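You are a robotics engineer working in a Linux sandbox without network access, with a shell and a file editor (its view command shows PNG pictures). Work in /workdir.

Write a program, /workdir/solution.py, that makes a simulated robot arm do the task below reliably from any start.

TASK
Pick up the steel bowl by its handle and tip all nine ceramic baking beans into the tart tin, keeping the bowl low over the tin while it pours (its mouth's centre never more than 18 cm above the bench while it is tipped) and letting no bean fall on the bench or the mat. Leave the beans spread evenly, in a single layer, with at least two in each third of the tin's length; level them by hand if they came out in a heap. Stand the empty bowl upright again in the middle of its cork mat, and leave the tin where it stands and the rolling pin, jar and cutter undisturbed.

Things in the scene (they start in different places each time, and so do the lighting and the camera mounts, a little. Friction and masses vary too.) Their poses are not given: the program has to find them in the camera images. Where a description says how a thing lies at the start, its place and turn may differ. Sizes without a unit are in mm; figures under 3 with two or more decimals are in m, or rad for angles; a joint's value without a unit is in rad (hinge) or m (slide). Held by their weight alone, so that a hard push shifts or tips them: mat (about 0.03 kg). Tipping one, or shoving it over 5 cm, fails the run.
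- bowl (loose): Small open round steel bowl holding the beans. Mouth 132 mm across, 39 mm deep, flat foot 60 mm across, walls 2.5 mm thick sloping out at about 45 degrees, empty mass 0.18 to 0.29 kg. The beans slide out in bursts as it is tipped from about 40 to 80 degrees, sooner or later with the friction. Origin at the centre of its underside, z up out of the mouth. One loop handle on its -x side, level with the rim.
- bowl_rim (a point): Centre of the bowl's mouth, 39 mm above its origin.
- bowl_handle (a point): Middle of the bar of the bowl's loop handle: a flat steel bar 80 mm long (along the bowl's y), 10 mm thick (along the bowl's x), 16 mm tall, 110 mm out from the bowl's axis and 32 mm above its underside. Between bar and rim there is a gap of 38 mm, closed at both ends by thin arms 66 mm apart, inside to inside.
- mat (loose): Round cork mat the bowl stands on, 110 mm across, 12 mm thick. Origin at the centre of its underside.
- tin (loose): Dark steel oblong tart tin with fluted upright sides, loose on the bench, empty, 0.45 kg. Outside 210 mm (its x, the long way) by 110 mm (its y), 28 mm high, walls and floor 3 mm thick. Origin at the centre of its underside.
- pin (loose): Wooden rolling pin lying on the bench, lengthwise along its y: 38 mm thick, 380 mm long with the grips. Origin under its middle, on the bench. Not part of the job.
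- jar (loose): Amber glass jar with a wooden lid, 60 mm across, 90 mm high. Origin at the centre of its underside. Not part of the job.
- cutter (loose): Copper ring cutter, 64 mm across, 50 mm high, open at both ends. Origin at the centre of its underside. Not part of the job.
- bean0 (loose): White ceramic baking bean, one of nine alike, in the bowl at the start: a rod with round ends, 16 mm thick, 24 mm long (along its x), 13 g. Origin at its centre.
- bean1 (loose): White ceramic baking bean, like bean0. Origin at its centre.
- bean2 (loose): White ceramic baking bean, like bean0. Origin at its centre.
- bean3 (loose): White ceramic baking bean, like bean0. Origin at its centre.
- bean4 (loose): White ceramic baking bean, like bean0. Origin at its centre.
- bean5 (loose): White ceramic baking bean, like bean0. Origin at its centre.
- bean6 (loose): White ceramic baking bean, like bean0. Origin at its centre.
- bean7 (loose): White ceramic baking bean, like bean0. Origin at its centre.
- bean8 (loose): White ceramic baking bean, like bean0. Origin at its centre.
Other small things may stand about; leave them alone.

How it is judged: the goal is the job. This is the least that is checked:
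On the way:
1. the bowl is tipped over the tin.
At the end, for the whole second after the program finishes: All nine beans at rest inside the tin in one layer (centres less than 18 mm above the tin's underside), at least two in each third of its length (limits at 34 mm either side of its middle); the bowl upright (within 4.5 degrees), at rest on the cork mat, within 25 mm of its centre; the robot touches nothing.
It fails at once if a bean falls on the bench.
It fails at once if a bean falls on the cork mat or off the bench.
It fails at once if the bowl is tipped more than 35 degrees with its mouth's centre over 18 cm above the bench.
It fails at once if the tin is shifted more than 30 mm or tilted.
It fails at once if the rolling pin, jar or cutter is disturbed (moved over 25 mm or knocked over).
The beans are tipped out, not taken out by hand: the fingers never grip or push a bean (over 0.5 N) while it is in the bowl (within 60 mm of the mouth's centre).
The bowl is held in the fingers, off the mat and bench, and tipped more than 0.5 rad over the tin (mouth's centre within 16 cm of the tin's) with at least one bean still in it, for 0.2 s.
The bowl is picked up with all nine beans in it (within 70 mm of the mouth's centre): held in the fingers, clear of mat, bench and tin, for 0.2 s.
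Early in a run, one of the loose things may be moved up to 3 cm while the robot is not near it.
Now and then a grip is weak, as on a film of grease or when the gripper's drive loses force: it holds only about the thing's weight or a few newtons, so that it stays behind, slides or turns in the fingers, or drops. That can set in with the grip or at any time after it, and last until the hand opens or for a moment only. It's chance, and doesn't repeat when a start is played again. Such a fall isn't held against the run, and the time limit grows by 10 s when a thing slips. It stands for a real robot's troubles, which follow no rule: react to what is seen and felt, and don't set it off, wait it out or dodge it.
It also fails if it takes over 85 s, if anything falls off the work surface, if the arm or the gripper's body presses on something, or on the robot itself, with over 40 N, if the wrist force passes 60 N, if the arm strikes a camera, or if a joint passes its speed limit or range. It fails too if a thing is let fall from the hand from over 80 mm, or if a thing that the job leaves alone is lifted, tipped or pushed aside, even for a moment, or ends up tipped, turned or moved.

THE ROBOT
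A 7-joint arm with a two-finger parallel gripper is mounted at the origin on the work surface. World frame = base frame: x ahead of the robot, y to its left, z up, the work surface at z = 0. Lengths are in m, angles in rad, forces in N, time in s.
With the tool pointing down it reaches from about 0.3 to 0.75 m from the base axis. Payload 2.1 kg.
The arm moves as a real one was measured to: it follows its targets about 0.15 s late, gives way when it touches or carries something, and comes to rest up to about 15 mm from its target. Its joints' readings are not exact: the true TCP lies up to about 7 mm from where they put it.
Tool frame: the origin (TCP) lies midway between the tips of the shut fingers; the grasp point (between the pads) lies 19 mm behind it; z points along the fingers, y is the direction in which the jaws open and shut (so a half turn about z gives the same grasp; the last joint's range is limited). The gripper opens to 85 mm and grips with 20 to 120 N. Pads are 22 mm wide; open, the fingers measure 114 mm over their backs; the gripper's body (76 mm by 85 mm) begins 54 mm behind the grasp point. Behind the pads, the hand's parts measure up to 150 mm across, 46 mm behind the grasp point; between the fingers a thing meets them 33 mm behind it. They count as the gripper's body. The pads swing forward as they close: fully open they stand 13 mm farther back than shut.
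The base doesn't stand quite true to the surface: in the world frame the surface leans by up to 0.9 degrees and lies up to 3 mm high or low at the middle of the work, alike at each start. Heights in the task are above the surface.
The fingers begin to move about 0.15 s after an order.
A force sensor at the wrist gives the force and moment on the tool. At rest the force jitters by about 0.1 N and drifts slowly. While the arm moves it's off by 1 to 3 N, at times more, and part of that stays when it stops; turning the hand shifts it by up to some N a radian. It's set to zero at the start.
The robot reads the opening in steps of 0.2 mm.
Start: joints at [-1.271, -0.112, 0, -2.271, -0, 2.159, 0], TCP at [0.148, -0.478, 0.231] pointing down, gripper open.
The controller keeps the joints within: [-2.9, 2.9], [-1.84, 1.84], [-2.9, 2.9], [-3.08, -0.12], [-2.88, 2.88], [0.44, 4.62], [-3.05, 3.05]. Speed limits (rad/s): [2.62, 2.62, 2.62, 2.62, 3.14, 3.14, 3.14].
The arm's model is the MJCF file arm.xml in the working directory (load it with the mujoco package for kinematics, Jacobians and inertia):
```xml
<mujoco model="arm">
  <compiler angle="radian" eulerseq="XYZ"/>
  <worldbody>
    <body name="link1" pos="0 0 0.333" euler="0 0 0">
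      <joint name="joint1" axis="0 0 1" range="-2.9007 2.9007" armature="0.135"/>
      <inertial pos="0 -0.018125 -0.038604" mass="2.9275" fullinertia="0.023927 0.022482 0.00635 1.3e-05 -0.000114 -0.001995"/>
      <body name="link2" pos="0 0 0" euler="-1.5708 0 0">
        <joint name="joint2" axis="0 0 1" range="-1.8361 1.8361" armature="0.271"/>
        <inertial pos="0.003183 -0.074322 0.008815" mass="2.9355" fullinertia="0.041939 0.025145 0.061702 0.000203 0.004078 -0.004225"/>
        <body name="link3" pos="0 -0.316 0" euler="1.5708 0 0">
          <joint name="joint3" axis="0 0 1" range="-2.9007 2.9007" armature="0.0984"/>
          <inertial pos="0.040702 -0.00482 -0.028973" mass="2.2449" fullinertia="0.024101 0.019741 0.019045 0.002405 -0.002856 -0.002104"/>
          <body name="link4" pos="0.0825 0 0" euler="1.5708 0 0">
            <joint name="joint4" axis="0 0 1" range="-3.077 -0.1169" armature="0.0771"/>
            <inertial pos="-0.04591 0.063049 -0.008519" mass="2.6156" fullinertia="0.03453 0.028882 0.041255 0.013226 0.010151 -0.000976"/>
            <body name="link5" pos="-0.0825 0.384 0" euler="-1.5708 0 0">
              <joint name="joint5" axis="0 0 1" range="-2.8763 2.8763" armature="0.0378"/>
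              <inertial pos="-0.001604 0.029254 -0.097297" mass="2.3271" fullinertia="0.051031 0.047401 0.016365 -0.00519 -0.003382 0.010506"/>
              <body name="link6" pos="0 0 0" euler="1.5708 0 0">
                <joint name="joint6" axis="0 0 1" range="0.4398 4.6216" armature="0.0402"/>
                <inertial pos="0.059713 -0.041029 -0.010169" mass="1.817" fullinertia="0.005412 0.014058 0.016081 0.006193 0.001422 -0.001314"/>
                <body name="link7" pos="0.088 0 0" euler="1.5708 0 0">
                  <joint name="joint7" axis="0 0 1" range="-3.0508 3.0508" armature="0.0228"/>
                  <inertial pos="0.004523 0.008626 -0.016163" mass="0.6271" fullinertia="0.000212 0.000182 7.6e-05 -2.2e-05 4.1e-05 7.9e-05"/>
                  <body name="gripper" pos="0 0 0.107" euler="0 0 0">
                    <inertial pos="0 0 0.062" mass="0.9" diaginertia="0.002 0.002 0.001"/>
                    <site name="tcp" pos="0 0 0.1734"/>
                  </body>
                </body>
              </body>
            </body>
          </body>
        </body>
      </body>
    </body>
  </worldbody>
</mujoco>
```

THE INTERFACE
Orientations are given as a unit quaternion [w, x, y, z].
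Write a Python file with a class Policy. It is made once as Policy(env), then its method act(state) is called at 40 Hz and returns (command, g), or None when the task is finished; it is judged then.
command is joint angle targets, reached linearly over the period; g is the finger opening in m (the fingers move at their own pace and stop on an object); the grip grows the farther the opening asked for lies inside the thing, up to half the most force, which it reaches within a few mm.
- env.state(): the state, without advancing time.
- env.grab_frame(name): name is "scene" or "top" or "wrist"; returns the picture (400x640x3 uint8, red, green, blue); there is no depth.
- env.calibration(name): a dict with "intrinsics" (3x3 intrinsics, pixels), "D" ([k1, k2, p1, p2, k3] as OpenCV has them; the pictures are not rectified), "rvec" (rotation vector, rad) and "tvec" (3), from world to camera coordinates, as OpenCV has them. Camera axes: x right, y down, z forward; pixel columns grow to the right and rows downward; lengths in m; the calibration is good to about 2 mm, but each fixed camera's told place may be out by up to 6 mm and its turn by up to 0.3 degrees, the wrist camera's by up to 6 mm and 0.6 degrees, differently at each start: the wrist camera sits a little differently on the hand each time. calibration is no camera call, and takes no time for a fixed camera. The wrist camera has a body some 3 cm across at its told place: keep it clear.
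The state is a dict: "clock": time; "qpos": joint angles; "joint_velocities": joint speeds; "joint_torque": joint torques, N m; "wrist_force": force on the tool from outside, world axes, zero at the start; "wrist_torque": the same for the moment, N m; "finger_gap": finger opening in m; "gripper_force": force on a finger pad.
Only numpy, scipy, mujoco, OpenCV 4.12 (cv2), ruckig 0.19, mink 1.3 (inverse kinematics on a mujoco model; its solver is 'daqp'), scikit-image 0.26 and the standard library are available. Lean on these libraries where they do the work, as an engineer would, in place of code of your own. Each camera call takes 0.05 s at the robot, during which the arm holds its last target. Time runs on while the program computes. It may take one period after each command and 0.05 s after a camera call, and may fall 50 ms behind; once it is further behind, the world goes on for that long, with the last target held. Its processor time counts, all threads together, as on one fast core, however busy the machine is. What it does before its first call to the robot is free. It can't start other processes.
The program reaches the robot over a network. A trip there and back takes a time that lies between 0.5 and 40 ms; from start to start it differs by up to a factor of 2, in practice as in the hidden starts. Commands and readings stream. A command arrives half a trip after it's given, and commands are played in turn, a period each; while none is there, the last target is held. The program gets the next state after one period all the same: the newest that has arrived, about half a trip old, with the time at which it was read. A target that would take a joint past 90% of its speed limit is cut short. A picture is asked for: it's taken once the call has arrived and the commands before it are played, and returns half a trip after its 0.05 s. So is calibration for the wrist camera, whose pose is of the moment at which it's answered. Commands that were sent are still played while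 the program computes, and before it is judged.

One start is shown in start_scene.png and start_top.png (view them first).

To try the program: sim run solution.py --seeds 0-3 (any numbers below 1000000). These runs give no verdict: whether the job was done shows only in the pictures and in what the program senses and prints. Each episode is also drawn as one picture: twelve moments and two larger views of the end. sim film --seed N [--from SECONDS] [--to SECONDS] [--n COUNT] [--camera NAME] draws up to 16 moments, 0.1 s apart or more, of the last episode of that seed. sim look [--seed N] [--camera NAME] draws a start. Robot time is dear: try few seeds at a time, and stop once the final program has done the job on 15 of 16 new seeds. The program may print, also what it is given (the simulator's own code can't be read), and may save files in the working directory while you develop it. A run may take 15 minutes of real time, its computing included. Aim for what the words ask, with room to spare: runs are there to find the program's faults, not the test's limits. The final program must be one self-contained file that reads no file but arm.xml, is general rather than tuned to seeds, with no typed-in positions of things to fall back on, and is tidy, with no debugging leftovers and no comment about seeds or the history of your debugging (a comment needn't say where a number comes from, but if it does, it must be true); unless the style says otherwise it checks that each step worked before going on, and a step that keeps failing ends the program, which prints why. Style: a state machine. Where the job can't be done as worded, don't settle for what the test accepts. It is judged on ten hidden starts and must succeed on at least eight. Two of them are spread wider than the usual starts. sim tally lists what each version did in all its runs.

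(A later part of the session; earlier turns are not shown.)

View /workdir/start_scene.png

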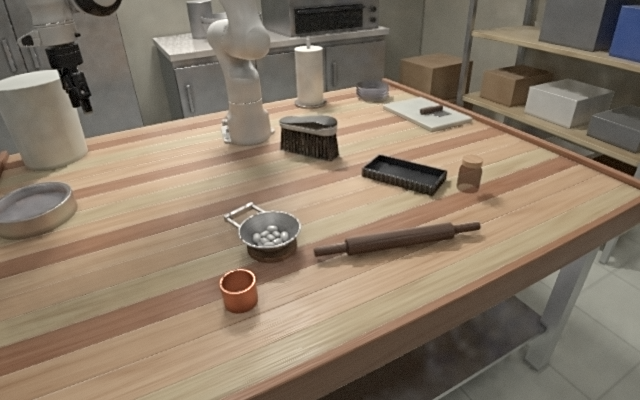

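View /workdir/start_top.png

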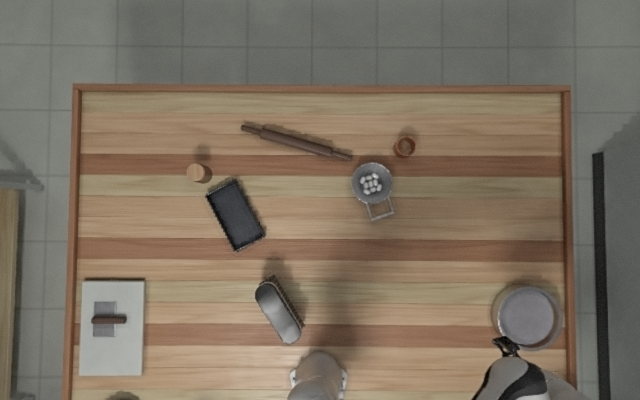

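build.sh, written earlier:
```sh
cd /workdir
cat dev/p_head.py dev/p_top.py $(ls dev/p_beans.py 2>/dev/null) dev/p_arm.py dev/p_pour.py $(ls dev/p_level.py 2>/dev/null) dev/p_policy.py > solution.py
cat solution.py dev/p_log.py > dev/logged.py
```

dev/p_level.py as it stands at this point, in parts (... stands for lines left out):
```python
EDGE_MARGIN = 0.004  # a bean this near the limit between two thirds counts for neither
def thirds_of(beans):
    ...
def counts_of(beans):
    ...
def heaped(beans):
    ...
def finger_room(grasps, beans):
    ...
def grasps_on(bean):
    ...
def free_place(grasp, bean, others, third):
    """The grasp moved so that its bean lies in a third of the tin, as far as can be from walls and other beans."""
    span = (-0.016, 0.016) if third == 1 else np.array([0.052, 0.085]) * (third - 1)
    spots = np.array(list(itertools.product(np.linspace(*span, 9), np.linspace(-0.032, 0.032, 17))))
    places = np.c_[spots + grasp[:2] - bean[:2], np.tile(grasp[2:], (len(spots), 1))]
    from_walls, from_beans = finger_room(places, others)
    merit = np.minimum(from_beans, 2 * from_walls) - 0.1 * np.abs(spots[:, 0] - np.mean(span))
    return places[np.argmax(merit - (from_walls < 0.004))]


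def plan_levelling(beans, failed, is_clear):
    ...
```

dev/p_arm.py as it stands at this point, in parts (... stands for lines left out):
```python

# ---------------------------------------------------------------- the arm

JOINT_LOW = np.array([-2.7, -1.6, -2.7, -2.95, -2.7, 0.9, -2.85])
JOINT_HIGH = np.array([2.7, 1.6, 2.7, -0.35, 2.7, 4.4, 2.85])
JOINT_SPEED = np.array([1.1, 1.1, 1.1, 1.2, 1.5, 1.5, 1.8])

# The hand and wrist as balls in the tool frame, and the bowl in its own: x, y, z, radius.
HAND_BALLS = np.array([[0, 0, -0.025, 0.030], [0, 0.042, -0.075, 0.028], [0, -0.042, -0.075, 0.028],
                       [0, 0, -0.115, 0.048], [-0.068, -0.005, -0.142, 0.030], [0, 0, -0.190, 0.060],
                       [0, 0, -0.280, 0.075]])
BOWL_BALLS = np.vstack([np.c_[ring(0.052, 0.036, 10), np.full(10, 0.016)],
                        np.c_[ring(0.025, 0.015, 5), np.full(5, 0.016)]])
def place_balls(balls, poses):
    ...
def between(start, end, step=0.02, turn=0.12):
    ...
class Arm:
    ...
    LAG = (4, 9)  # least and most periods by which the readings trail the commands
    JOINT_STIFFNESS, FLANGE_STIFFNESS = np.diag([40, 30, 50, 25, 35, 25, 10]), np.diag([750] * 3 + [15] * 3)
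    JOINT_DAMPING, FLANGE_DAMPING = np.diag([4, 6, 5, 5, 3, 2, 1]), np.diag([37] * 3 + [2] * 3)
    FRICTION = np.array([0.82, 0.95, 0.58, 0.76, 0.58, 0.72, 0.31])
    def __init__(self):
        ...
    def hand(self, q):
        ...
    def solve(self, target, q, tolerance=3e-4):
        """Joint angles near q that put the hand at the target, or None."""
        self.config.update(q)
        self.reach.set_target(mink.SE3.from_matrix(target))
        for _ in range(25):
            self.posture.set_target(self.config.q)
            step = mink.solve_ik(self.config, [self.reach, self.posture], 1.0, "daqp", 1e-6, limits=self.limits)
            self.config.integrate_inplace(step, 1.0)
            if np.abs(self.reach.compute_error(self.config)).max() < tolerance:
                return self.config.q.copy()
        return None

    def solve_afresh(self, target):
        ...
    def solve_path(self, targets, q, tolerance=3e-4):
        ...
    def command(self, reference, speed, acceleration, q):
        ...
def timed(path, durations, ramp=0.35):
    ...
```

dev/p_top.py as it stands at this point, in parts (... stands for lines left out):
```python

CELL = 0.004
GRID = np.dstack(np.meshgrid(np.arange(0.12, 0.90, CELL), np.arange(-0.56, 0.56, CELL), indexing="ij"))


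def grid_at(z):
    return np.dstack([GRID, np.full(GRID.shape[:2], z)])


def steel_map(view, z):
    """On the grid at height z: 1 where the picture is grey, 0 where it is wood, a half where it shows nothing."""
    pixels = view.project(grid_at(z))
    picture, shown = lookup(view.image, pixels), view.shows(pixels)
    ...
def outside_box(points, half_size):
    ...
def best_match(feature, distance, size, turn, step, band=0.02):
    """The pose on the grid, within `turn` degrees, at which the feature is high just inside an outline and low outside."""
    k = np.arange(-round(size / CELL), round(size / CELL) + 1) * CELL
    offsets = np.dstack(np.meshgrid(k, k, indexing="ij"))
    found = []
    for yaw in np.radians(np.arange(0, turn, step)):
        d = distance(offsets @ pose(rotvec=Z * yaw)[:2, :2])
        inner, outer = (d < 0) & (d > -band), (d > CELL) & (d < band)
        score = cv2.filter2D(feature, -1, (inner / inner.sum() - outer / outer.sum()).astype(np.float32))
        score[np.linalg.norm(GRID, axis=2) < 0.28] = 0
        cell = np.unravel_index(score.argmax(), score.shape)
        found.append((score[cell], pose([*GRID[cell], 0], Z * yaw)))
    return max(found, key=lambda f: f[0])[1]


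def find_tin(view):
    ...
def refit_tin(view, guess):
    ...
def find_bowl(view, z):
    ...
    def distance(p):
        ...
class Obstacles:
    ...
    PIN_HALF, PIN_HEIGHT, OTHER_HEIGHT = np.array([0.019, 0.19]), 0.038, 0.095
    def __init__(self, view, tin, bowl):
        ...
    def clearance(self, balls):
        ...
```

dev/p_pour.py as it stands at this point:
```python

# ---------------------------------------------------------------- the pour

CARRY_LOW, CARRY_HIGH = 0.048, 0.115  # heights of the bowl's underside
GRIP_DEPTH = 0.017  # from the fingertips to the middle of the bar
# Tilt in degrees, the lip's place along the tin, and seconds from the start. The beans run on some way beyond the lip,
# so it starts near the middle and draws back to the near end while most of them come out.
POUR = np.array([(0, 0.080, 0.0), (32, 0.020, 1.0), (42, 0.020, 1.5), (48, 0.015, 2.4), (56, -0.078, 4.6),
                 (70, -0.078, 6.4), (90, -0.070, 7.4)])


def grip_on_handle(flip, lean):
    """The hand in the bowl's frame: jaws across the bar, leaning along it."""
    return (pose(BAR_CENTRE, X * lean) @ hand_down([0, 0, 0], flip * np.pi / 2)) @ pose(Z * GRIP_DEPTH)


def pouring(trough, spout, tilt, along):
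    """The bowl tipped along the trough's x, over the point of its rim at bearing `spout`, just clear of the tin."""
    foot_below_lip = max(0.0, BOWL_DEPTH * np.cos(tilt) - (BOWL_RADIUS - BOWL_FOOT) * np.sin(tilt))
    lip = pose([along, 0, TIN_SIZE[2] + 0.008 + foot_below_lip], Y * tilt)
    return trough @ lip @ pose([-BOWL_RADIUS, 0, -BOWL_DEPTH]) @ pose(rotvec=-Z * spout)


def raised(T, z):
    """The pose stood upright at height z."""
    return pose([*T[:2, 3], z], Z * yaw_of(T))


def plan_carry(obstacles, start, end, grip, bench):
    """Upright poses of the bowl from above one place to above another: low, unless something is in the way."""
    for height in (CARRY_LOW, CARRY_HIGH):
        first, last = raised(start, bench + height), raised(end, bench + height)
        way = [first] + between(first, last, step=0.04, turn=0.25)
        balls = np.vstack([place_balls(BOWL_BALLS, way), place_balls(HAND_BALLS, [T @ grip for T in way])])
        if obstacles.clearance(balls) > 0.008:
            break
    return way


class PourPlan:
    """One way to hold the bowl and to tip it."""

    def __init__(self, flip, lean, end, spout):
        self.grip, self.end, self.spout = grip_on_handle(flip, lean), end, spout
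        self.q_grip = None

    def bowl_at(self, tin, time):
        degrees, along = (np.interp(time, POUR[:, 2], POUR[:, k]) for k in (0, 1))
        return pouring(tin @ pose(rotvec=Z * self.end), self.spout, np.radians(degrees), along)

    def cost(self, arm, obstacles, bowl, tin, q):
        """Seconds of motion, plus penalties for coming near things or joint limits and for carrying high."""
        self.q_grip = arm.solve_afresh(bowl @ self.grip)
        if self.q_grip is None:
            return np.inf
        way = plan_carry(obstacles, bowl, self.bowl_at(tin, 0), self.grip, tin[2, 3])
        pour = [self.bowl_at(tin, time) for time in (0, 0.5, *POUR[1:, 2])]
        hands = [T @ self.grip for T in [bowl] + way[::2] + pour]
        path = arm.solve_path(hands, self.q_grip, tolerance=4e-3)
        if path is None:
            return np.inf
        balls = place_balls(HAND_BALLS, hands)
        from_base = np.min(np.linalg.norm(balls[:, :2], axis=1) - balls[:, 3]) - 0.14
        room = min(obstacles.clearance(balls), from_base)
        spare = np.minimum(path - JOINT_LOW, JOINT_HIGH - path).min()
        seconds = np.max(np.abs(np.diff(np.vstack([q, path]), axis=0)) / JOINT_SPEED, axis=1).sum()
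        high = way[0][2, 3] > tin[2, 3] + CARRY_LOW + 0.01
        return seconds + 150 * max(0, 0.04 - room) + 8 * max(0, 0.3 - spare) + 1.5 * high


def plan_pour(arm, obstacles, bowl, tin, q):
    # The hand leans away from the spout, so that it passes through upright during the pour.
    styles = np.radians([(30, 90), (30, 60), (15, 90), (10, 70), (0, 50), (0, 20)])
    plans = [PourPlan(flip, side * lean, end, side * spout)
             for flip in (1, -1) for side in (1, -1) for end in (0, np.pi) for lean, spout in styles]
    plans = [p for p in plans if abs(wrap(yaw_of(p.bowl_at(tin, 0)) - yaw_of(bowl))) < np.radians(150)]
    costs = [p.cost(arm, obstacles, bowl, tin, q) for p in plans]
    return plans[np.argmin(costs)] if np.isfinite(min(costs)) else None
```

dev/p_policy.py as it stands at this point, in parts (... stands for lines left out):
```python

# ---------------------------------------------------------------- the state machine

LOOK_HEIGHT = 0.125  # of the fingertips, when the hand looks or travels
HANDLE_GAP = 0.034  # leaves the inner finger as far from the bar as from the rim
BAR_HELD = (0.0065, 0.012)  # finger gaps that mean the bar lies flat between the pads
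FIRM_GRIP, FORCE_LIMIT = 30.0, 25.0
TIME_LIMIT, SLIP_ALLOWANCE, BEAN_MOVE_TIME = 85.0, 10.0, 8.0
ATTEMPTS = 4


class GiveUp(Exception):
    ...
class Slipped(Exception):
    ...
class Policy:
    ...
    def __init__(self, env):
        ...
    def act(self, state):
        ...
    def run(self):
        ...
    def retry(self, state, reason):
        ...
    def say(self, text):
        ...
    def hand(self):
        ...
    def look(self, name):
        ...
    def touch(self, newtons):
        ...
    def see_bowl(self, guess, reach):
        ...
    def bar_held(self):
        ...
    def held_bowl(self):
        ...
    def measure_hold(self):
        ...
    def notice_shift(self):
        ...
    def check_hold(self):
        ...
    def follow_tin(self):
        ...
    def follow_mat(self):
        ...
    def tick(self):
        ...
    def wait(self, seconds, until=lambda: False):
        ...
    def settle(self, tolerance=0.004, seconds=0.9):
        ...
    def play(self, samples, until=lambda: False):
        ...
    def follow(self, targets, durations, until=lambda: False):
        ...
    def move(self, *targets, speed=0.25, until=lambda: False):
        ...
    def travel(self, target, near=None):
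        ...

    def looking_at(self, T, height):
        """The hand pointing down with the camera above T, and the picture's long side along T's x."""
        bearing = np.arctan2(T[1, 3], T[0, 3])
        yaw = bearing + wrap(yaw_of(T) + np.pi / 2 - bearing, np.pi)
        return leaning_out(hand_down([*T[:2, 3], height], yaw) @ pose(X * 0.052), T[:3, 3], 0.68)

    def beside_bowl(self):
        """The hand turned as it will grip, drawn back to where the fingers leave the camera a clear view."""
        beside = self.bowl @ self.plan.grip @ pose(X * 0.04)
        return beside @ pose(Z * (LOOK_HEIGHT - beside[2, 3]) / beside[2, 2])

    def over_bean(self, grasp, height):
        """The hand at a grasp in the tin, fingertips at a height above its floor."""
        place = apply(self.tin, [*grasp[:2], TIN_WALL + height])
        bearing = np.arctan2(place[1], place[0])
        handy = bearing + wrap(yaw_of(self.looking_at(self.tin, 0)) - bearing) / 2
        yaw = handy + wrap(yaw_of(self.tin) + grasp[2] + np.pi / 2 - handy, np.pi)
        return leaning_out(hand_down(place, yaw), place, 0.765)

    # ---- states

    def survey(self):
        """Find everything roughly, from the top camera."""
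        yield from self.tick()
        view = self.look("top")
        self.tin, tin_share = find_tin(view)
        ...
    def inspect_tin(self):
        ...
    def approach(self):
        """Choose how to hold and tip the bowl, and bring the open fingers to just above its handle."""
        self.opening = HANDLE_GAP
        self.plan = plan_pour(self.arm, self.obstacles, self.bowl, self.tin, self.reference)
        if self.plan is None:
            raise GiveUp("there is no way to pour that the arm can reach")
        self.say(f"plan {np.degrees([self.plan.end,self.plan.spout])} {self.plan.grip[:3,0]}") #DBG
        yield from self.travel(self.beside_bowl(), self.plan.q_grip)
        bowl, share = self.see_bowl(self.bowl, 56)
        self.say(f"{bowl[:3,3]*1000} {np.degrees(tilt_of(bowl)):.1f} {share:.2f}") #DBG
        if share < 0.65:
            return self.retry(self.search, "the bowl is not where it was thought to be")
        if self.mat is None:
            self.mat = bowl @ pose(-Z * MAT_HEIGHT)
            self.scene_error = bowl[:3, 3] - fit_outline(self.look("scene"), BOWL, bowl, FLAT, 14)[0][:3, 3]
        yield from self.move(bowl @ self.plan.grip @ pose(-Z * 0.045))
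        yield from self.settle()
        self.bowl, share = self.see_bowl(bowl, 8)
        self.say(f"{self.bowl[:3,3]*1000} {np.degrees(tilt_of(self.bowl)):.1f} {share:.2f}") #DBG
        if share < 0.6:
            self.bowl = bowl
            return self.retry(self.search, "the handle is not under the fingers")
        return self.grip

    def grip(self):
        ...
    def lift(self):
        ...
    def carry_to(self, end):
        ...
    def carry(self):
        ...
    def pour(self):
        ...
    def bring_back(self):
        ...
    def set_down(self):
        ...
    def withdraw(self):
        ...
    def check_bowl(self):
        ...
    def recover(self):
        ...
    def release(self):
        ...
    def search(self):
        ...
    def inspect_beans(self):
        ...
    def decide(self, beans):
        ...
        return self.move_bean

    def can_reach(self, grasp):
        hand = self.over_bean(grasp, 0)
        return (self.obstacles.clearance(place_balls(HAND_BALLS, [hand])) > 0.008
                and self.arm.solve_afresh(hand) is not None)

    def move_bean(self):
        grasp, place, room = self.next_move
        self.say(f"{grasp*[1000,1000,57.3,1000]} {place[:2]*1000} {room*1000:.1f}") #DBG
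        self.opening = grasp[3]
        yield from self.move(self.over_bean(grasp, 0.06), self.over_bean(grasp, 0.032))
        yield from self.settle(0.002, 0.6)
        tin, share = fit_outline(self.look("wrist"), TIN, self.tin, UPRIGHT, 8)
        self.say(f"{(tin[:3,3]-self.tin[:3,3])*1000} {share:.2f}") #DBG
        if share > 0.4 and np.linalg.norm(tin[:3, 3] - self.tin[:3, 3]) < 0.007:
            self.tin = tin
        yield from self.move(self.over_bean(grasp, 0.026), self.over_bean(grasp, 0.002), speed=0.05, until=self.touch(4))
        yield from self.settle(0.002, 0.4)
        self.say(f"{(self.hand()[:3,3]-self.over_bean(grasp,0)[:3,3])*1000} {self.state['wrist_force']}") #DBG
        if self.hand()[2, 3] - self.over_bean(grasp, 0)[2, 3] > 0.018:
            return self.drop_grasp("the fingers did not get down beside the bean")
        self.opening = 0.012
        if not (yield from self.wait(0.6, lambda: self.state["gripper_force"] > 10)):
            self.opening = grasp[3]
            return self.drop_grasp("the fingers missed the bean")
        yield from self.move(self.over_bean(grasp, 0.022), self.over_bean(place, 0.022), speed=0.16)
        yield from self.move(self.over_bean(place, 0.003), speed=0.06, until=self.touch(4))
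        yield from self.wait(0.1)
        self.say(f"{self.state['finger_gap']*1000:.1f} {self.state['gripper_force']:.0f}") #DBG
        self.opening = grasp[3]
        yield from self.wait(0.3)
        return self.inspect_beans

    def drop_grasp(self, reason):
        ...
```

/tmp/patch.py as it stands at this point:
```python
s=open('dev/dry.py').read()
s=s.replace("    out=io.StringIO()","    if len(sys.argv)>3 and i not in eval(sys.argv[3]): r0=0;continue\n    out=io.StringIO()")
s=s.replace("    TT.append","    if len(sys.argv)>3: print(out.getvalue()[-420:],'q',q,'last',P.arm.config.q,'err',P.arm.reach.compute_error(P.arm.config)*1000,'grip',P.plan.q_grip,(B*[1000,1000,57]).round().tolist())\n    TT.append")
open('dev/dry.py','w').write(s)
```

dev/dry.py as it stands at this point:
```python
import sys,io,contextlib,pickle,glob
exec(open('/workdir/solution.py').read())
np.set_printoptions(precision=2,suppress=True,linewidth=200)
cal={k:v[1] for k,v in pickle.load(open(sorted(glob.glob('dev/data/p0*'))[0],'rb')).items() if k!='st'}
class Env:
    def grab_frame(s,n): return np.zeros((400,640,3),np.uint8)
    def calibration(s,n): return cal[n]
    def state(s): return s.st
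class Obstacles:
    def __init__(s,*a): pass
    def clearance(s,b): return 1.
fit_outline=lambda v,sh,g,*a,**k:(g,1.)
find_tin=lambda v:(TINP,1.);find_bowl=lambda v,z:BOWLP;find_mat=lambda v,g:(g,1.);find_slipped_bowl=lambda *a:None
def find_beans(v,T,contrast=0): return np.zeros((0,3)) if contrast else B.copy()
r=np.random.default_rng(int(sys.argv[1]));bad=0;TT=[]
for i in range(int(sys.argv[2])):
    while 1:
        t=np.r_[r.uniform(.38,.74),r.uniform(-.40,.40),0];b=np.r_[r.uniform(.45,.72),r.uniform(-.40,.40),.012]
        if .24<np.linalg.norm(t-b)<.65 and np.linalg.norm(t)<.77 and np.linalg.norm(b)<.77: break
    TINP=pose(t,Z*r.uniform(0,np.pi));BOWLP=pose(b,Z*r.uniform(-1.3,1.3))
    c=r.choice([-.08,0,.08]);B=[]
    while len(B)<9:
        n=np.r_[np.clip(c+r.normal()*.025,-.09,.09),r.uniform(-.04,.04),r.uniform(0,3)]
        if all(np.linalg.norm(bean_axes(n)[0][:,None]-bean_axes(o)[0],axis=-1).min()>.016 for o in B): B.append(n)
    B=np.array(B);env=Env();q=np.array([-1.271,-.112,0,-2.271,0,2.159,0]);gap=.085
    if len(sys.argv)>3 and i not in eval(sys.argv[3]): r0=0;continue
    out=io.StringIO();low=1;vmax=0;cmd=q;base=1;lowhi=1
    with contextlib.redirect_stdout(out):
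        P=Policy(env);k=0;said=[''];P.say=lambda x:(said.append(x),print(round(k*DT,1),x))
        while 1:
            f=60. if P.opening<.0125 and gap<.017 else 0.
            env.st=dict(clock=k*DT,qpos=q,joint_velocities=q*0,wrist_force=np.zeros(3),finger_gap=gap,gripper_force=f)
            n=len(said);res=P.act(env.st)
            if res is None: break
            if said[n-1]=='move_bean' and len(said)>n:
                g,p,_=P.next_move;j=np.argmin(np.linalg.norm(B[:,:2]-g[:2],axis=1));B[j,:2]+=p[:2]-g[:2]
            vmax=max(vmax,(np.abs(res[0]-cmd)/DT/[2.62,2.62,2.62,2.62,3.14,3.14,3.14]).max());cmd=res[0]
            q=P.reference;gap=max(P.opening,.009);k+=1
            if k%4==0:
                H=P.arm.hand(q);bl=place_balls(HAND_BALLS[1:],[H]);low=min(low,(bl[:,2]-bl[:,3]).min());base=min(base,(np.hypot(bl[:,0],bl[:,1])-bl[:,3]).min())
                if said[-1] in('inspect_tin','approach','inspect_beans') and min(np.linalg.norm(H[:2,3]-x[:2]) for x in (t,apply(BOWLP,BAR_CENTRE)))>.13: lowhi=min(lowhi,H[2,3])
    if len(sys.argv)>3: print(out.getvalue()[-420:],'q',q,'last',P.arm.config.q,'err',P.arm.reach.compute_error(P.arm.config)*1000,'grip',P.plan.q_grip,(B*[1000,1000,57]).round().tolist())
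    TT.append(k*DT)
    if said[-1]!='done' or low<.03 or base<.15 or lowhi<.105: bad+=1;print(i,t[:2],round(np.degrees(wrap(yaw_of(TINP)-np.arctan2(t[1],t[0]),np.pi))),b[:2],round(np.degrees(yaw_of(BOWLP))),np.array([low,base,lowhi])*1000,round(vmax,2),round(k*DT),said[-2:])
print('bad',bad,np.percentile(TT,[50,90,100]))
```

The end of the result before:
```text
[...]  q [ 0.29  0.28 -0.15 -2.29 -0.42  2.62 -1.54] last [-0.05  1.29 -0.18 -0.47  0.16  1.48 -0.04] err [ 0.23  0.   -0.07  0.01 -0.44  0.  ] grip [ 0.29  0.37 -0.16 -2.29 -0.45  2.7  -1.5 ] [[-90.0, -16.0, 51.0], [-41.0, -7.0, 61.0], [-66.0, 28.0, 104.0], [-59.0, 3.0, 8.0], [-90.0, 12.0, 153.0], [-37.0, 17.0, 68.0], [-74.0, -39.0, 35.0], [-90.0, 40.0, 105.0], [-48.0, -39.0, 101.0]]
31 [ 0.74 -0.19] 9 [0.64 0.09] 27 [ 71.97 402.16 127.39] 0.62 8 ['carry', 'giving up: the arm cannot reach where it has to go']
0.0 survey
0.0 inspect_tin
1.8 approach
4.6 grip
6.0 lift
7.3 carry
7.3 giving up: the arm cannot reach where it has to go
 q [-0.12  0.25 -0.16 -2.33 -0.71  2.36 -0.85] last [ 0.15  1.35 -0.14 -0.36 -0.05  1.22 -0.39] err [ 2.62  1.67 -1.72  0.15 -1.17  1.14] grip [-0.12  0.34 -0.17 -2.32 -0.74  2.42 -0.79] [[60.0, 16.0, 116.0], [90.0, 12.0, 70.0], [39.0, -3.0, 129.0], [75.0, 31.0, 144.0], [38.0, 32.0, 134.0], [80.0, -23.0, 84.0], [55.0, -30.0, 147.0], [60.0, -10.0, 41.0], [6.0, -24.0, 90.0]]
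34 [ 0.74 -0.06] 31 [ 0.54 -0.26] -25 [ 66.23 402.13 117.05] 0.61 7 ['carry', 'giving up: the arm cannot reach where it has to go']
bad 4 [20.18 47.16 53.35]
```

```bash
cd /workdir; python - <<'E'
s=open('dev/p_level.py').read()
s=s.replace('''    merit = np.minimum(from_beans, 2 * from_walls) - 0.1''','''    axes = spots[:, None] + bean_axes(bean)[0] - bean[:2]
    apart = np.min([off_bean(axes, other).min(axis=1) for other in others], axis=0) - BEAN_RADIUS
    merit = np.minimum(np.minimum(from_beans, apart), 2 * from_walls) - 0.1''')
open('dev/p_level.py','w').write(s)

s=open('dev/p_arm.py').read()
s=s.replace("2.7, -0.35, 2.7","2.7, -0.5, 2.7")
s=s.replace('''        """Joint angles near q that put the hand at the target, or None."""''','''        """Joint angles near q that put the hand at the target, or None if it stays more than 4 mm short."""''')
s=s.replace('''            if np.abs(self.reach.compute_error(self.config)).max() < tolerance:
                return self.config.q.copy()
        return None
''','''            miss = np.abs(self.reach.compute_error(self.config)).max()
            if miss < tolerance:
                break
        return self.config.q.copy() if miss < 0.004 else None
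''')
open('dev/p_arm.py','w').write(s)

s=open('dev/p_top.py').read()
s=s.replace("score[np.linalg.norm(GRID, axis=2) < 0.28] = 0","score[~WORK_AREA] = 0")
s=s.replace('indexing="ij"))\n\n\ndef grid_at','indexing="ij"))\nWORK_AREA = (np.linalg.norm(GRID, axis=2) > 0.28) & (GRID[..., 0] < 0.86)\n\n\ndef grid_at')
open('dev/p_top.py','w').write(s)

s=open('dev/p_pour.py').read()
s=s.replace("CARRY_LOW, CARRY_HIGH =","LOOK_HEIGHT = 0.125  # of the fingertips, when the hand looks or travels\nCARRY_LOW, CARRY_HIGH =")
s=s.replace('''    def bowl_at(self''','''    def lookout(self, bowl):
        """The hand turned as it will grip, drawn back to where the fingers leave the camera a clear view."""
        beside = bowl @ self.grip @ pose(X * 0.04)
        return leaning_out(beside @ pose(Z * (LOOK_HEIGHT - beside[2, 3]) / beside[2, 2]), beside[:3, 3], 0.70)

    def bowl_at(self''')
s=s.replace("self.q_grip = None","self.q_lookout = None").replace("self.q_grip = arm.solve_afresh(bowl @ self.grip)\n        if self.q_grip is None","self.q_lookout = arm.solve_afresh(self.lookout(bowl))\n        if self.q_lookout is None").replace("hands, self.q_grip, tolerance=4e-3","hands, self.q_lookout, tolerance=0.003")
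s=s.replace("8 * max(0, 0.3 - spare)","8 * max(0, 0.3 - spare) + 40 * max(0, 0.15 - spare)")
s=s.replace("return seconds + 150 * max(0, 0.04 - room) + 8 * max(0, 0.3 - spare) + 40 * max(0, 0.15 - spare) + 1.5 * high","return seconds + 150 * max(0, 0.04 - room) + 100 * max(0, 0.3 - spare) ** 2 + 1.5 * high")
open('dev/p_pour.py','w').write(s)

s=open('dev/p_policy.py').read()
s=s.replace("LOOK_HEIGHT = 0.125  # of the fingertips, when the hand looks or travels\n","")
a=s.index("    def beside_bowl");b=s.index("    # ---- states")
s=s[:a]+'''    def handy(self, grasp):
        """The grasp, or the same a half turn round, whichever suits the last joint better."""
        bearing = np.arctan2(self.tin[1, 3], self.tin[0, 3])
        liked = bearing + wrap(yaw_of(self.looking_at(self.tin, 0)) - bearing) / 2 - yaw_of(self.tin) - np.pi / 2
        return np.r_[grasp[:2], liked + wrap(grasp[2] - liked, np.pi), grasp[3]]

    def over_bean(self, grasp, height):
        """The hand at a grasp in the tin, fingertips at a height above its floor."""
        place = apply(self.tin, [*grasp[:2], TIN_WALL + height])
        return leaning_out(hand_down(place, yaw_of(self.tin) + grasp[2] + np.pi / 2), place, 0.765)

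'''+s[b:]
s=s.replace("self.beside_bowl(), self.plan.q_grip","self.plan.lookout(self.bowl), self.plan.q_lookout")
s=s.replace("        grasp, place, room = self.next_move\n","        grasp, place = map(self.handy, self.next_move[:2])\n").replace("{room*1000:.1f}","{self.next_move[2]*1000:.1f}")
a=s.index("        hand = self.over_bean(grasp, 0)\n");b=s.index("    def move_bean")
s=s[:a]+'''        hand = self.over_bean(self.handy(grasp), 0)
        balls = place_balls(HAND_BALLS, [hand])
        from_bowl = cKDTree(apply(self.bowl, np.vstack(BOWL))).query(balls[:, :3])[0] - balls[:, 3]
        return min(self.obstacles.clearance(balls), from_bowl.min()) > 0.006 and self.arm.solve_afresh(hand) is not None

'''+s[b:]
open('dev/p_policy.py','w').write(s)
s=open('dev/dry.py').read()
s=s.replace("q_grip","q_lookout").replace("or lowhi<.105","or lowhi<.105 or vmax>.9")
open('dev/dry.py','w').write(s)
E
sh dev/build.sh; for i in 1 2 3 4; do OMP_NUM_THREADS=1 python dev/dry.py $i 50 > /tmp/dry$i.txt 2>&1 & done; wait; cat /tmp/dry?.txt
```

```text
0 [ 0.58 -0.38] -87 [0.65 0.03] 43 [ 51.98 402.24 125.92] 0.91 49 ['beans per third: [3 3 2]', 'done']
1 [ 0.69 -0.24] 44 [ 0.48 -0.09] 8 [ 51.98 275.72 141.29] 1.26 56 ['beans per third: [4 3 2]', 'done']
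2 [ 0.69 -0.29] -79 [0.56 0.03] 15 [ 51.99 398.24 116.36] 0.91 53 ['beans per third: [3 3 2]', 'done']
3 [0.54 0.3 ] -42 [0.55 0.  ] -40 [ 51.99 402.01 146.19] 1.12 35 ['beans per third: [3 3 2]', 'done']
4 [0.67 0.31] 20 [ 0.71 -0.11] -58 [ 38.67 402.06 119.74] 1.15 62 ['beans per third: [4 3 2]', 'done']
5 [0.48 0.38] 22 [ 0.53 -0.19] -2 [ 51.98 343.41 125.14] 1.18 53 ['beans per third: [3 3 3]', 'done']
10 [0.68 0.26] -32 [ 0.55 -0.14] -25 [ 51.82 380.27 137.26] 0.97 50 ['beans per third: [3 3 3]', 'done']
11 [ 0.56 -0.34] 58 [0.65 0.12] -43 [ 51.98 402.23 125.68] 1.11 51 ['beans per third: [2 2 4]', 'done']
13 [0.64 0.23] -13 [0.49 0.  ] 25 [ 51.99 343.02 118.86] 1.43 49 ['beans per third: [3 4 2]', 'done']
14 [0.47 0.1 ] -45 [ 0.7  -0.09] 59 [ 51.98 317.52 129.01] 1.11 48 ['beans per third: [5 2 2]', 'done']
16 [0.67 0.  ] -23 [0.61 0.36] 22 [ 51.99 402.07 118.62] 1.28 56 ['beans per third: [3 3 3]', 'done']
17 [ 0.62 -0.22] -35 [ 0.46 -0.03] -33 [ 51.99 331.33 119.11] 1.52 56 ['beans per third: [5 2 2]', 'done']
18 [ 0.53 -0.3 ] -21 [0.6  0.14] -59 [ 51.97 402.09 123.84] 1.02 64 ['beans per third: [3 2 4]', 'done']
19 [ 0.66 -0.05] -4 [ 0.53 -0.31] 48 [ 38.67 402.06 122.48] 1.02 56 ['beans per third: [2 2 5]', 'done']
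20 [0.4 0.1] 22 [ 0.68 -0.36] -13 [ 51.96 241.68 132.1 ] 1.01 57 ['beans per third: [3 3 2]', 'done']
21 [ 0.58 -0.39] -54 [0.47 0.19] -65 [ 51.99 380.97 114.06] 1.62 57 ['beans per third: [3 3 2]', 'done']
23 [ 0.41 -0.2 ] -6 [0.67 0.26] -49 [ 51.97 276.99 111.66] 1.48 58 ['beans per third: [3 3 3]', 'done']
25 [0.6  0.11] -68 [0.6  0.36] -64 [ 51.98 402.04 118.69] 1.85 60 ['beans per third: [3 3 3]', 'done']
26 [0.57 0.34] -24 [0.61 0.03] -42 [ 51.98 303.93 151.12] 1.27 52 ['beans per third: [2 2 5]', 'done']
27 [ 0.6  -0.06] -48 [ 0.56 -0.37] -27 [ 51.98 402.05 115.61] 1.25 54 ['beans per third: [2 2 4]', 'done']
28 [0.48 0.31] -53 [ 0.48 -0.01] 46 [ 51.99 389.83 115.  ] 1.08 48 ['beans per third: [3 3 2]', 'done']
29 [0.67 0.13] 46 [ 0.53 -0.07] -46 [ 51.99 402.1  148.01] 0.96 48 ['beans per third: [5 2 2]', 'done']
32 [0.43 0.17] 18 [ 0.58 -0.35] -16 [ 38.67 292.12 125.43] 1.15 50 ['beans per third: [4 2 2]', 'done']
33 [0.4 0.1] -81 [0.58 0.35] 9 [ 51.96 285.77 143.84] 1.01 54 ['beans per third: [4 3 2]', 'done']
34 [0.5  0.17] 84 [ 0.7 -0.2] 34 [ 51.96 392.19 126.09] 0.98 50 ['beans per third: [2 2 5]', 'done']
35 [0.53 0.05] -87 [ 0.66 -0.38] 25 [ 51.98 402.   126.96] 0.94 55 ['beans per third: [4 3 2]', 'done']
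36 [0.71 0.19] -65 [ 0.67 -0.09] -65 [ 51.99 402.08 175.69] 0.91 55 ['beans per third: [3 2 4]', 'done']
38 [0.57 0.29] 52 [ 0.7  -0.27] 66 [ 51.99 402.04  87.12] 1.47 45 ['beans per third: [2 2 5]', 'done']
39 [0.59 0.01] -63 [ 0.56 -0.38] -66 [ 51.99 402.03 125.1 ] 1.6 48 ['beans per third: [5 2 2]', 'done']
40 [ 0.72 -0.22] 59 [0.66 0.39] 21 [ 49.85 402.19 116.22] 1.47 57 ['beans per third: [4 3 2]', 'done']
42 [ 0.67 -0.04] 8 [0.51 0.22] -13 [ 51.97 402.1  115.05] 1.33 51 ['beans per third: [4 2 2]', 'done']
43 [ 0.43 -0.23] -57 [0.46 0.32] -46 [ 51.98 361.25 123.84] 1.45 51 ['beans per third: [5 2 2]', 'done']
44 [0.61 0.12] 51 [ 0.54 -0.32] 7 [ 51.99 336.71 126.62] 0.98 50 ['beans per third: [3 3 3]', 'done']
45 [ 0.67 -0.07] -65 [0.66 0.33] 28 [ 38.67 402.13 124.64] 1.37 43 ['beans per third: [2 2 5]', 'done']
46 [ 0.73 -0.1 ] -36 [0.56 0.31] 70 [ 48.98 402.11 110.08] 1.39 50 ['beans per third: [3 3 3]', 'done']
47 [0.69 0.3 ] -80 [ 0.7  -0.29] 13 [ 51.99 402.08 127.38] 0.9 50 ['beans per third: [3 3 3]', 'done']
48 [0.45 0.32] 56 [ 0.53 -0.08] 51 [ 51.99 357.31 115.37] 1.38 44 ['beans per third: [5 2 2]', 'done']
49 [0.39 0.01] 50 [0.62 0.38] 15 [ 51.97 271.88 130.65] 1.54 61 ['beans per third: [2 2 5]', 'done']
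bad 38 [50.73 61.02 67.33]
0 [ 0.47 -0.16] -53 [ 0.67 -0.33] 34 [ 51.97 361.79 129.6 ] 0.96 53 ['beans per third: [2 2 4]', 'done']
1 [ 0.44 -0.28] 30 [0.57 0.08] 69 [ 51.98 342.97 118.27] 0.91 48 ['beans per third: [5 2 2]', 'done']
2 [ 0.54 -0.28] 44 [0.7  0.12] -46 [ 51.98 389.12 124.78] 1.27 63 ['beans per third: [3 2 3]', 'done']
3 [0.57 0.22] -59 [ 0.48 -0.36] 26 [ 51.98 402.03 125.4 ] 0.9 53 ['beans per third: [3 2 4]', 'done']
4 [0.54 0.24] 0 [ 0.48 -0.04] -37 [ 51.98 357.72 147.84] 1.22 49 ['beans per third: [2 2 5]', 'done']
6 [0.42 0.32] 48 [ 0.45 -0.2 ] -31 [ 51.96 306.44 117.01] 1.25 51 ['beans per third: [3 3 3]', 'done']
7 [ 0.66 -0.35] -4 [0.57 0.2 ] -11 [ 38.67 368.76 128.99] 1.13 42 ['beans per third: [2 4 2]', 'done']
8 [ 0.67 -0.29] -34 [0.53 0.09] 15 [ 51.99 358.88 120.48] 1.38 55 ['beans per third: [3 3 3]', 'done']
9 [ 0.62 -0.31] 10 [0.71 0.18] -1 [ 51.97 402.18 125.7 ] 1.05 46 ['beans per third: [5 2 2]', 'done']
10 [ 0.44 -0.18] 62 [0.63 0.23] -8 [ 51.97 284.89 119.87] 1.26 49 ['beans per third: [5 2 2]', 'done']
11 [0.46 0.34] 61 [0.47 0.01] 3 [ 51.97 291.17 123.22] 1.27 50 ['beans per third: [5 2 2]', 'done']
14 [0.43 0.14] -57 [ 0.66 -0.04] 12 [ 51.98 284.66 171.99] 1.0 41 ['beans per third: [3 3 2]', 'done']
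15 [ 0.57 -0.05] -30 [0.53 0.34] -2 [ 51.97 402.01 115.69] 1.04 56 ['beans per third: [2 2 5]', 'done']
17 [0.39 0.02] -12 [0.64 0.24] 20 [ 51.96 248.71 154.45] 1.49 60 ['beans per third: [4 3 2]', 'done']
19 [0.7  0.03] 35 [0.45 0.31] -74 [ 73.99 402.11 126.71] 0.45 20 ['pour', 'giving up: the arm cannot reach where it has to go']
20 [ 0.5  -0.37] -4 [0.49 0.1 ] -24 [ 51.97 379.9  115.12] 1.24 70 ['beans per third: [3 3 3]', 'done']
21 [ 0.59 -0.05] -29 [0.48 0.35] 65 [ 51.98 333.23 114.93] 0.97 56 ['beans per third: [4 3 2]', 'done']
22 [0.42 0.13] 76 [ 0.47 -0.35] 66 [ 51.96 322.61 126.13] 0.99 53 ['beans per third: [2 2 5]', 'done']
24 [ 0.66 -0.29] 64 [ 0.69 -0.05] -59 [ 51.99 402.22 128.1 ] 0.9 52 ['beans per third: [3 3 3]', 'done']
25 [0.62 0.28] 1 [ 0.58 -0.14] 5 [ 38.67 402.05 125.68] 1.04 50 ['beans per third: [2 2 5]', 'done']
26 [ 0.46 -0.24] 88 [0.7  0.28] 51 [ 51.98 402.03 126.22] 0.91 55 ['beans per third: [3 3 2]', 'done']
27 [ 0.6 -0.1] 19 [0.53 0.35] 24 [ 51.98 402.06 118.82] 1.29 50 ['beans per third: [5 2 2]', 'done']
28 [ 0.39 -0.17] 31 [ 0.66 -0.12] -1 [ 51.97 315.53 150.46] 1.61 46 ['beans per third: [3 3 3]', 'done']
29 [0.41 0.32] 70 [ 0.61 -0.04] 35 [ 51.98 401.97 124.56] 1.14 61 ['beans per third: [3 3 3]', 'done']
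30 [ 0.61 -0.24] -17 [0.56 0.27] -45 [ 51.96 402.11 125.24] 1.01 84 ['beans per third: [3 2 4], in a heap', 'giving up: the beans are not level, and time is up']
31 [0.48 0.27] 52 [ 0.57 -0.24] -19 [ 51.99 370.35 116.89] 0.95 51 ['beans per third: [2 2 5]', 'done']
32 [ 0.47 -0.05] 7 [ 0.48 -0.35] 35 [ 38.67 257.82 127.3 ] 1.18 48 ['beans per third: [5 2 2]', 'done']
33 [ 0.65 -0.12] -2 [0.61 0.2 ] -68 [ 38.67 402.07 123.09] 0.97 49 ['beans per third: [3 3 3]', 'done']
35 [0.7  0.08] -21 [ 0.66 -0.22] -4 [ 51.11 402.07 111.88] 1.5 64 ['beans per third: [3 2 4]', 'done']
36 [0.53 0.11] 28 [0.66 0.36] -9 [ 51.96 390.53 122.25] 1.07 50 ['beans per third: [3 3 3]', 'done']
37 [ 0.58 -0.25] 17 [0.7  0.11] 52 [ 51.98 395.55 148.94] 1.09 47 ['beans per third: [2 2 5]', 'done']
38 [ 0.65 -0.33] 84 [0.62 0.27] 54 [ 51.99 402.24 125.32] 1.09 49 ['beans per third: [2 2 5]', 'done']
40 [0.47 0.32] 29 [ 0.61 -0.26] 46 [ 51.96 308.4  123.13] 1.0 55 ['beans per third: [3 3 3]', 'done']
41 [ 0.52 -0.21] -33 [0.61 0.31] -4 [ 51.96 402.03 116.85] 1.1 63 ['beans per third: [2 2 5]', 'done']
42 [ 0.49 -0.3 ] 44 [0.45 0.17] 30 [ 51.98 294.15 119.32] 1.65 61 ['beans per third: [3 2 4]', 'done']
43 [0.45 0.01] -48 [ 0.69 -0.1 ] -20 [ 51.97 324.47 159.47] 0.91 50 ['beans per third: [3 2 4]', 'done']
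44 [0.48 0.37] -30 [ 0.66 -0.  ] 74 [ 51.99 402.   124.71] 1.09 44 ['beans per third: [2 3 2]', 'done']
45 [ 0.43 -0.2 ] 27 [0.52 0.25] 34 [ 51.97 289.99 115.87] 0.99 50 ['beans per third: [3 3 3]', 'done']
46 [ 0.65 -0.29] 75 [0.72 0.13] 67 [ 51.99 402.22 127.81] 1.13 53 ['beans per third: [3 3 2]', 'done']
47 [0.7  0.25] 31 [ 0.59 -0.22] 43 [ 38.67 389.28 129.76] 0.94 62 ['beans per third: [2 2 5]', 'done']
48 [ 0.46 -0.36] 21 [ 0.64 -0.11] -38 [ 51.98 356.67 115.5 ] 1.23 53 ['beans per third: [3 3 2]', 'done']
49 [ 0.49 -0.04] 82 [0.66 0.39] -70 [ 51.97 367.25 111.98] 0.91 57 ['beans per third: [3 3 2]', 'done']
bad 42 [50.96 61.93 83.65]
<string>:117: RuntimeWarning: invalid value encountered in cast
0 [ 0.41 -0.21] 44 [0.67 0.07] -10 [ 51.97 326.84 118.32] 0.89 79 ['beans per third: [3 3 3], in a heap', 'giving up: the beans are not level, and time is up']
1 [0.46 0.29] 57 [ 0.48 -0.16] 52 [ 51.97 394.45 115.68] 1.35 52 ['beans per third: [2 4 2]', 'done']
2 [ 0.44 -0.05] 0 [0.69 0.05] -74 [ 51.97 279.43 129.8 ] 1.5 55 ['beans per third: [3 3 3]', 'done']
3 [ 0.45 -0.28] 30 [0.45 0.28] -39 [ 51.99 311.65 117.26] 1.19 38 ['beans per third: [3 3 3]', 'done']
4 [0.41 0.21] 87 [ 0.58 -0.06] 39 [ 51.98 340.65 125.04] 0.91 54 ['beans per third: [3 3 3]', 'done']
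5 [0.7  0.29] -59 [ 0.66 -0.1 ] 71 [ 47.76 402.07 126.63] 1.05 56 ['beans per third: [3 3 3]', 'done']
6 [0.61 0.01] 61 [0.59 0.39] -11 [ 51.98 402.06 124.23] 1.51 54 ['beans per third: [3 3 2]', 'done']
8 [ 0.39 -0.15] -35 [0.52 0.1 ] 31 [ 51.97 278.82 167.1 ] 1.03 55 ['beans per third: [5 2 2]', 'done']
9 [ 0.6  -0.02] 57 [ 0.51 -0.28] 57 [ 51.99 356.71 119.81] 1.32 48 ['beans per third: [3 3 3]', 'done']
10 [ 0.43 -0.37] 38 [0.52 0.21] -42 [ 51.97 326.51 125.22] 1.32 77 ['beans per third: [3 3 3]', 'done']
11 [ 0.58 -0.19] -60 [0.6  0.21] -68 [ 51.97 402.09 116.06] 1.33 70 ['beans per third: [3 2 4]', 'done']
12 [ 0.64 -0.26] -51 [0.51 0.33] -49 [ 51.98 324.42 118.13] 1.42 48 ['beans per third: [2 2 5]', 'done']
13 [0.69 0.28] 34 [ 0.7  -0.32] -46 [ 38.67 402.08 120.57] 1.08 57 ['beans per third: [3 3 3]', 'done']
14 [0.69 0.03] -36 [ 0.46 -0.26] 19 [ 51.99 380.26 133.92] 1.11 62 ['beans per third: [3 3 3]', 'done']
15 [0.65 0.2 ] 62 [ 0.61 -0.14] 28 [ 38.67 402.09 123.88] 1.55 43 ['beans per third: [5 2 2]', 'done']
17 [ 0.67 -0.09] -9 [0.66 0.28] -46 [ 38.67 402.08 123.67] 1.11 50 ['beans per third: [4 2 2]', 'done']
19 [0.41 0.04] 15 [ 0.62 -0.26] -61 [ 51.96 213.96 143.79] 1.18 63 ['beans per third: [3 2 4]', 'done']
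20 [ 0.39 -0.25] 52 [ 0.65 -0.37] 31 [ 51.97 349.21 171.8 ] 1.38 46 ['beans per third: [4 3 2]', 'done']
21 [ 0.63 -0.25] -7 [0.48 0.09] 9 [ 38.67 307.82 134.94] 1.22 60 ['beans per third: [3 3 3]', 'done']
23 [0.39 0.12] -7 [ 0.46 -0.25] -42 [ 51.96 252.1  124.49] 2.27 56 ['beans per third: [3 3 3]', 'done']
24 [ 0.56 -0.17] -7 [0.61 0.13] -6 [ 51.98 394.35 115.74] 1.12 59 ['beans per third: [3 3 3]', 'done']
25 [ 0.39 -0.34] -72 [0.58 0.03] -44 [ 51.97 387.11 124.75] 1.26 61 ['beans per third: [3 3 3]', 'done']
26 [0.46 0.11] 46 [ 0.66 -0.3 ] 28 [ 51.97 324.26 116.65] 1.3 56 ['beans per third: [3 2 4]', 'done']
27 [0.73 0.13] -82 [ 0.51 -0.09] 2 [ 38.67 344.42 137.22] 0.91 55 ['beans per third: [5 2 2]', 'done']
28 [ 0.39 -0.37] -2 [0.55 0.24] 52 [ 51.99 311.79 115.01] 1.04 51 ['beans per third: [3 3 3]', 'done']
29 [ 0.39 -0.08] 33 [ 0.51 -0.35] -8 [ 51.97 278.55 201.99] 1.35 41 ['beans per third: [2 2 5]', 'done']
30 [ 0.51 -0.14] -61 [0.65 0.27] 5 [ 51.98 375.12 117.67] 0.99 50 ['beans per third: [5 2 2]', 'done']
33 [ 0.63 -0.01] -62 [ 0.49 -0.35] 63 [ 51.99 402.07 125.02] 0.99 50 ['beans per third: [4 2 2]', 'done']
35 [ 0.4  -0.13] 32 [0.5  0.34] -55 [ 51.97 238.99 128.65] 1.23 57 ['beans per third: [2 2 5]', 'done']
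36 [ 0.66 -0.18] -38 [0.72 0.15] 8 [ 51.99 402.14 117.46] 1.16 50 ['beans per third: [5 2 2]', 'done']
40 [0.52 0.33] -13 [ 0.68 -0.1 ] 73 [ 51.97 345.6  124.94] 0.97 46 ['beans per third: [5 2 2]', 'done']
41 [ 0.65 -0.36] -80 [ 0.49 -0.16] -66 [ 51.9  402.24 111.29] 0.92 58 ['beans per third: [3 3 3]', 'done']
42 [ 0.49 -0.37] 26 [ 0.54 -0.04] 46 [ 51.98 402.16 117.86] 1.29 53 ['beans per third: [3 3 2]', 'done']
43 [0.67 0.34] -87 [0.49 0.03] -51 [ 38.67 376.62 125.5 ] 1.06 47 ['beans per third: [2 2 5]', 'done']
44 [ 0.59 -0.23] -7 [0.67 0.08] 27 [ 51.98 402.07 165.46] 1.27 58 ['beans per third: [4 3 2]', 'done']
47 [0.39 0.33] -13 [0.67 0.22] -53 [ 51.96 304.83 145.66] 0.92 57 ['beans per third: [4 3 2]', 'done']
48 [0.56 0.19] -44 [ 0.65 -0.37] -23 [ 51.98 402.01 116.25] 1.21 51 ['beans per third: [2 2 5]', 'done']
bad 37 [52.69 61.01 78.78]
0 [0.53 0.23] -29 [ 0.72 -0.1 ] 64 [ 51.98 380.19 125.73] 1.36 62 ['beans per third: [3 3 3]', 'done']
1 [ 0.49 -0.09] -35 [ 0.49 -0.37] 37 [ 51.93 313.11 125.44] 1.31 51 ['beans per third: [4 3 2]', 'done']
2 [ 0.68 -0.14] -57 [0.65 0.21] 51 [ 51.99 402.14 125.3 ] 1.02 67 ['beans per third: [3 2 4]', 'done']
3 [0.64 0.25] 45 [ 0.46 -0.23] 69 [ 51.99 398.92 114.95] 1.46 59 ['beans per third: [3 2 4]', 'done']
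4 [ 0.44 -0.17] 28 [0.67 0.37] 11 [ 51.98 288.09 119.96] 1.0 56 ['beans per third: [2 2 5]', 'done']
5 [0.47 0.37] 40 [0.51 0.07] 69 [ 51.96 402.01 115.14] 1.2 50 ['beans per third: [5 2 2]', 'done']
6 [ 0.39 -0.32] -56 [ 0.67 -0.37] -44 [ 51.98 333.13 190.81] 0.94 47 ['beans per third: [3 3 3]', 'done']
8 [ 0.52 -0.03] 49 [0.57 0.32] -48 [ 51.97 380.74 125.77] 0.91 55 ['beans per third: [4 3 2]', 'done']
9 [0.5  0.12] -60 [ 0.47 -0.35] -6 [ 51.98 357.3  115.38] 1.03 57 ['beans per third: [3 2 4]', 'done']
10 [0.59 0.23] 65 [ 0.6  -0.25] 1 [ 51.98 402.05 115.15] 1.26 44 ['beans per third: [2 3 2]', 'done']
11 [0.45 0.25] -35 [ 0.55 -0.22] 71 [ 51.99 329.91 125.25] 1.34 52 ['beans per third: [5 2 2]', 'done']
13 [ 0.54 -0.03] -80 [ 0.66 -0.32] -64 [ 51.98 402.01 177.67] 0.91 53 ['beans per third: [2 4 2]', 'done']
14 [0.47 0.31] -72 [ 0.71 -0.19] -28 [ 51.98 390.4  115.95] 0.91 55 ['beans per third: [3 3 2]', 'done']
16 [0.38 0.1 ] -77 [0.63 0.06] -20 [ 52.   289.81 144.73] 0.96 61 ['beans per third: [3 3 3]', 'done']
17 [ 0.66 -0.11] -69 [0.59 0.24] -46 [ 51.98 402.14 123.97] 1.49 56 ['beans per third: [3 3 3]', 'done']
18 [0.52 0.35] -76 [ 0.51 -0.19] -61 [ 51.98 391.19 115.22] 0.9 49 ['beans per third: [3 3 3]', 'done']
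21 [ 0.54 -0.05] -23 [0.64 0.32] 54 [ 51.96 289.91 119.22] 1.05 45 ['beans per third: [2 2 5]', 'done']
23 [0.71 0.06] 7 [ 0.67 -0.33] -55 [ 38.67 402.09 121.24] 1.04 51 ['beans per third: [2 2 5]', 'done']
24 [0.72 0.27] 62 [ 0.56 -0.02] 22 [ 48.72 402.09 110.66] 1.6 64 ['beans per third: [3 2 4]', 'done']
25 [0.44 0.16] -66 [ 0.53 -0.37] 1 [ 51.96 324.15 119.96] 0.93 57 ['beans per third: [2 2 4]', 'done']
26 [0.7  0.05] 1 [ 0.61 -0.3 ] -19 [ 38.67 402.09 123.83] 1.12 55 ['beans per third: [3 3 3]', 'done']
27 [0.53 0.33] -47 [ 0.59 -0.09] 73 [ 51.97 402.02 125.15] 1.13 59 ['beans per third: [3 2 4]', 'done']
28 [ 0.63 -0.39] 54 [0.53 0.08] 27 [ 51.99 381.65 114.91] 1.49 48 ['beans per third: [2 2 5]', 'done']
29 [ 0.57 -0.11] 30 [0.71 0.09] 31 [ 51.95 402.05 153.31] 1.15 54 ['beans per third: [3 3 3]', 'done']
30 [ 0.48 -0.19] -8 [0.52 0.23] -67 [ 38.67 303.14 125.29] 1.05 55 ['beans per third: [5 2 2]', 'done']
31 [ 0.74 -0.19] 9 [0.64 0.09] 27 [ 38.67 402.16 126.63] 1.27 58 ['beans per third: [5 2 2]', 'done']
32 [0.39 0.17] -15 [ 0.46 -0.31] 71 [ 51.97 280.18 123.76] 2.08 57 ['beans per third: [3 3 3]', 'done']
33 [0.49 0.27] -28 [ 0.64 -0.14] -54 [ 51.96 371.82 117.93] 1.1 58 ['beans per third: [5 2 2]', 'done']
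35 [0.52 0.31] 34 [ 0.63 -0.12] 31 [ 51.98 402.02 115.39] 1.31 51 ['beans per third: [2 2 4]', 'done']
36 [0.7  0.08] -60 [ 0.6 -0.2] -50 [ 38.67 402.1  162.89] 1.53 53 ['beans per third: [5 2 2]', 'done']
37 [ 0.39 -0.28] 63 [0.63 0.17] 40 [ 51.97 354.75 125.13] 1.43 50 ['beans per third: [2 2 5]', 'done']
38 [ 0.62 -0.21] 33 [0.56 0.25] 64 [ 51.97 320.94 135.34] 1.04 55 ['beans per third: [3 3 2]', 'done']
40 [ 0.64 -0.14] -2 [0.54 0.19] 55 [ 38.67 402.07 123.94] 1.02 56 ['beans per third: [2 2 5]', 'done']
41 [ 0.48 -0.36] 27 [ 0.65 -0.16] -58 [ 51.98 377.36 116.73] 1.23 41 ['beans per third: [3 4 2]', 'done']
43 [0.46 0.36] 23 [ 0.46 -0.19] -47 [ 51.98 327.59 115.44] 1.06 65 ['beans per third: [3 2 4]', 'done']
44 [ 0.7  -0.05] 14 [ 0.58 -0.31] 69 [ 51.99 402.12 123.63] 1.27 57 ['beans per third: [3 3 3]', 'done']
45 [ 0.63 -0.17] -17 [0.7  0.24] 45 [ 51.98 402.09 115.85] 1.22 57 ['beans per third: [3 2 4]', 'done']
46 [0.51 0.38] 63 [ 0.56 -0.22] -43 [ 51.98 402.04 115.63] 0.9 70 ['beans per third: [3 3 3]', 'done']
47 [0.52 0.22] -29 [ 0.69 -0.17] 1 [ 51.98 380.48 117.4 ] 1.2 50 ['beans per third: [5 2 2]', 'done']
48 [ 0.62 -0.37] -52 [ 0.54 -0.12] -73 [ 51.99 402.22 112.13] 1.49 54 ['beans per third: [3 3 3]', 'done']
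49 [ 0.58 -0.39] 35 [ 0.6  -0.09] -5 [ 51.99 402.24 134.48] 0.98 56 ['beans per third: [3 3 3]', 'done']
bad 41 [55.44 61.7  69.6 ]
```

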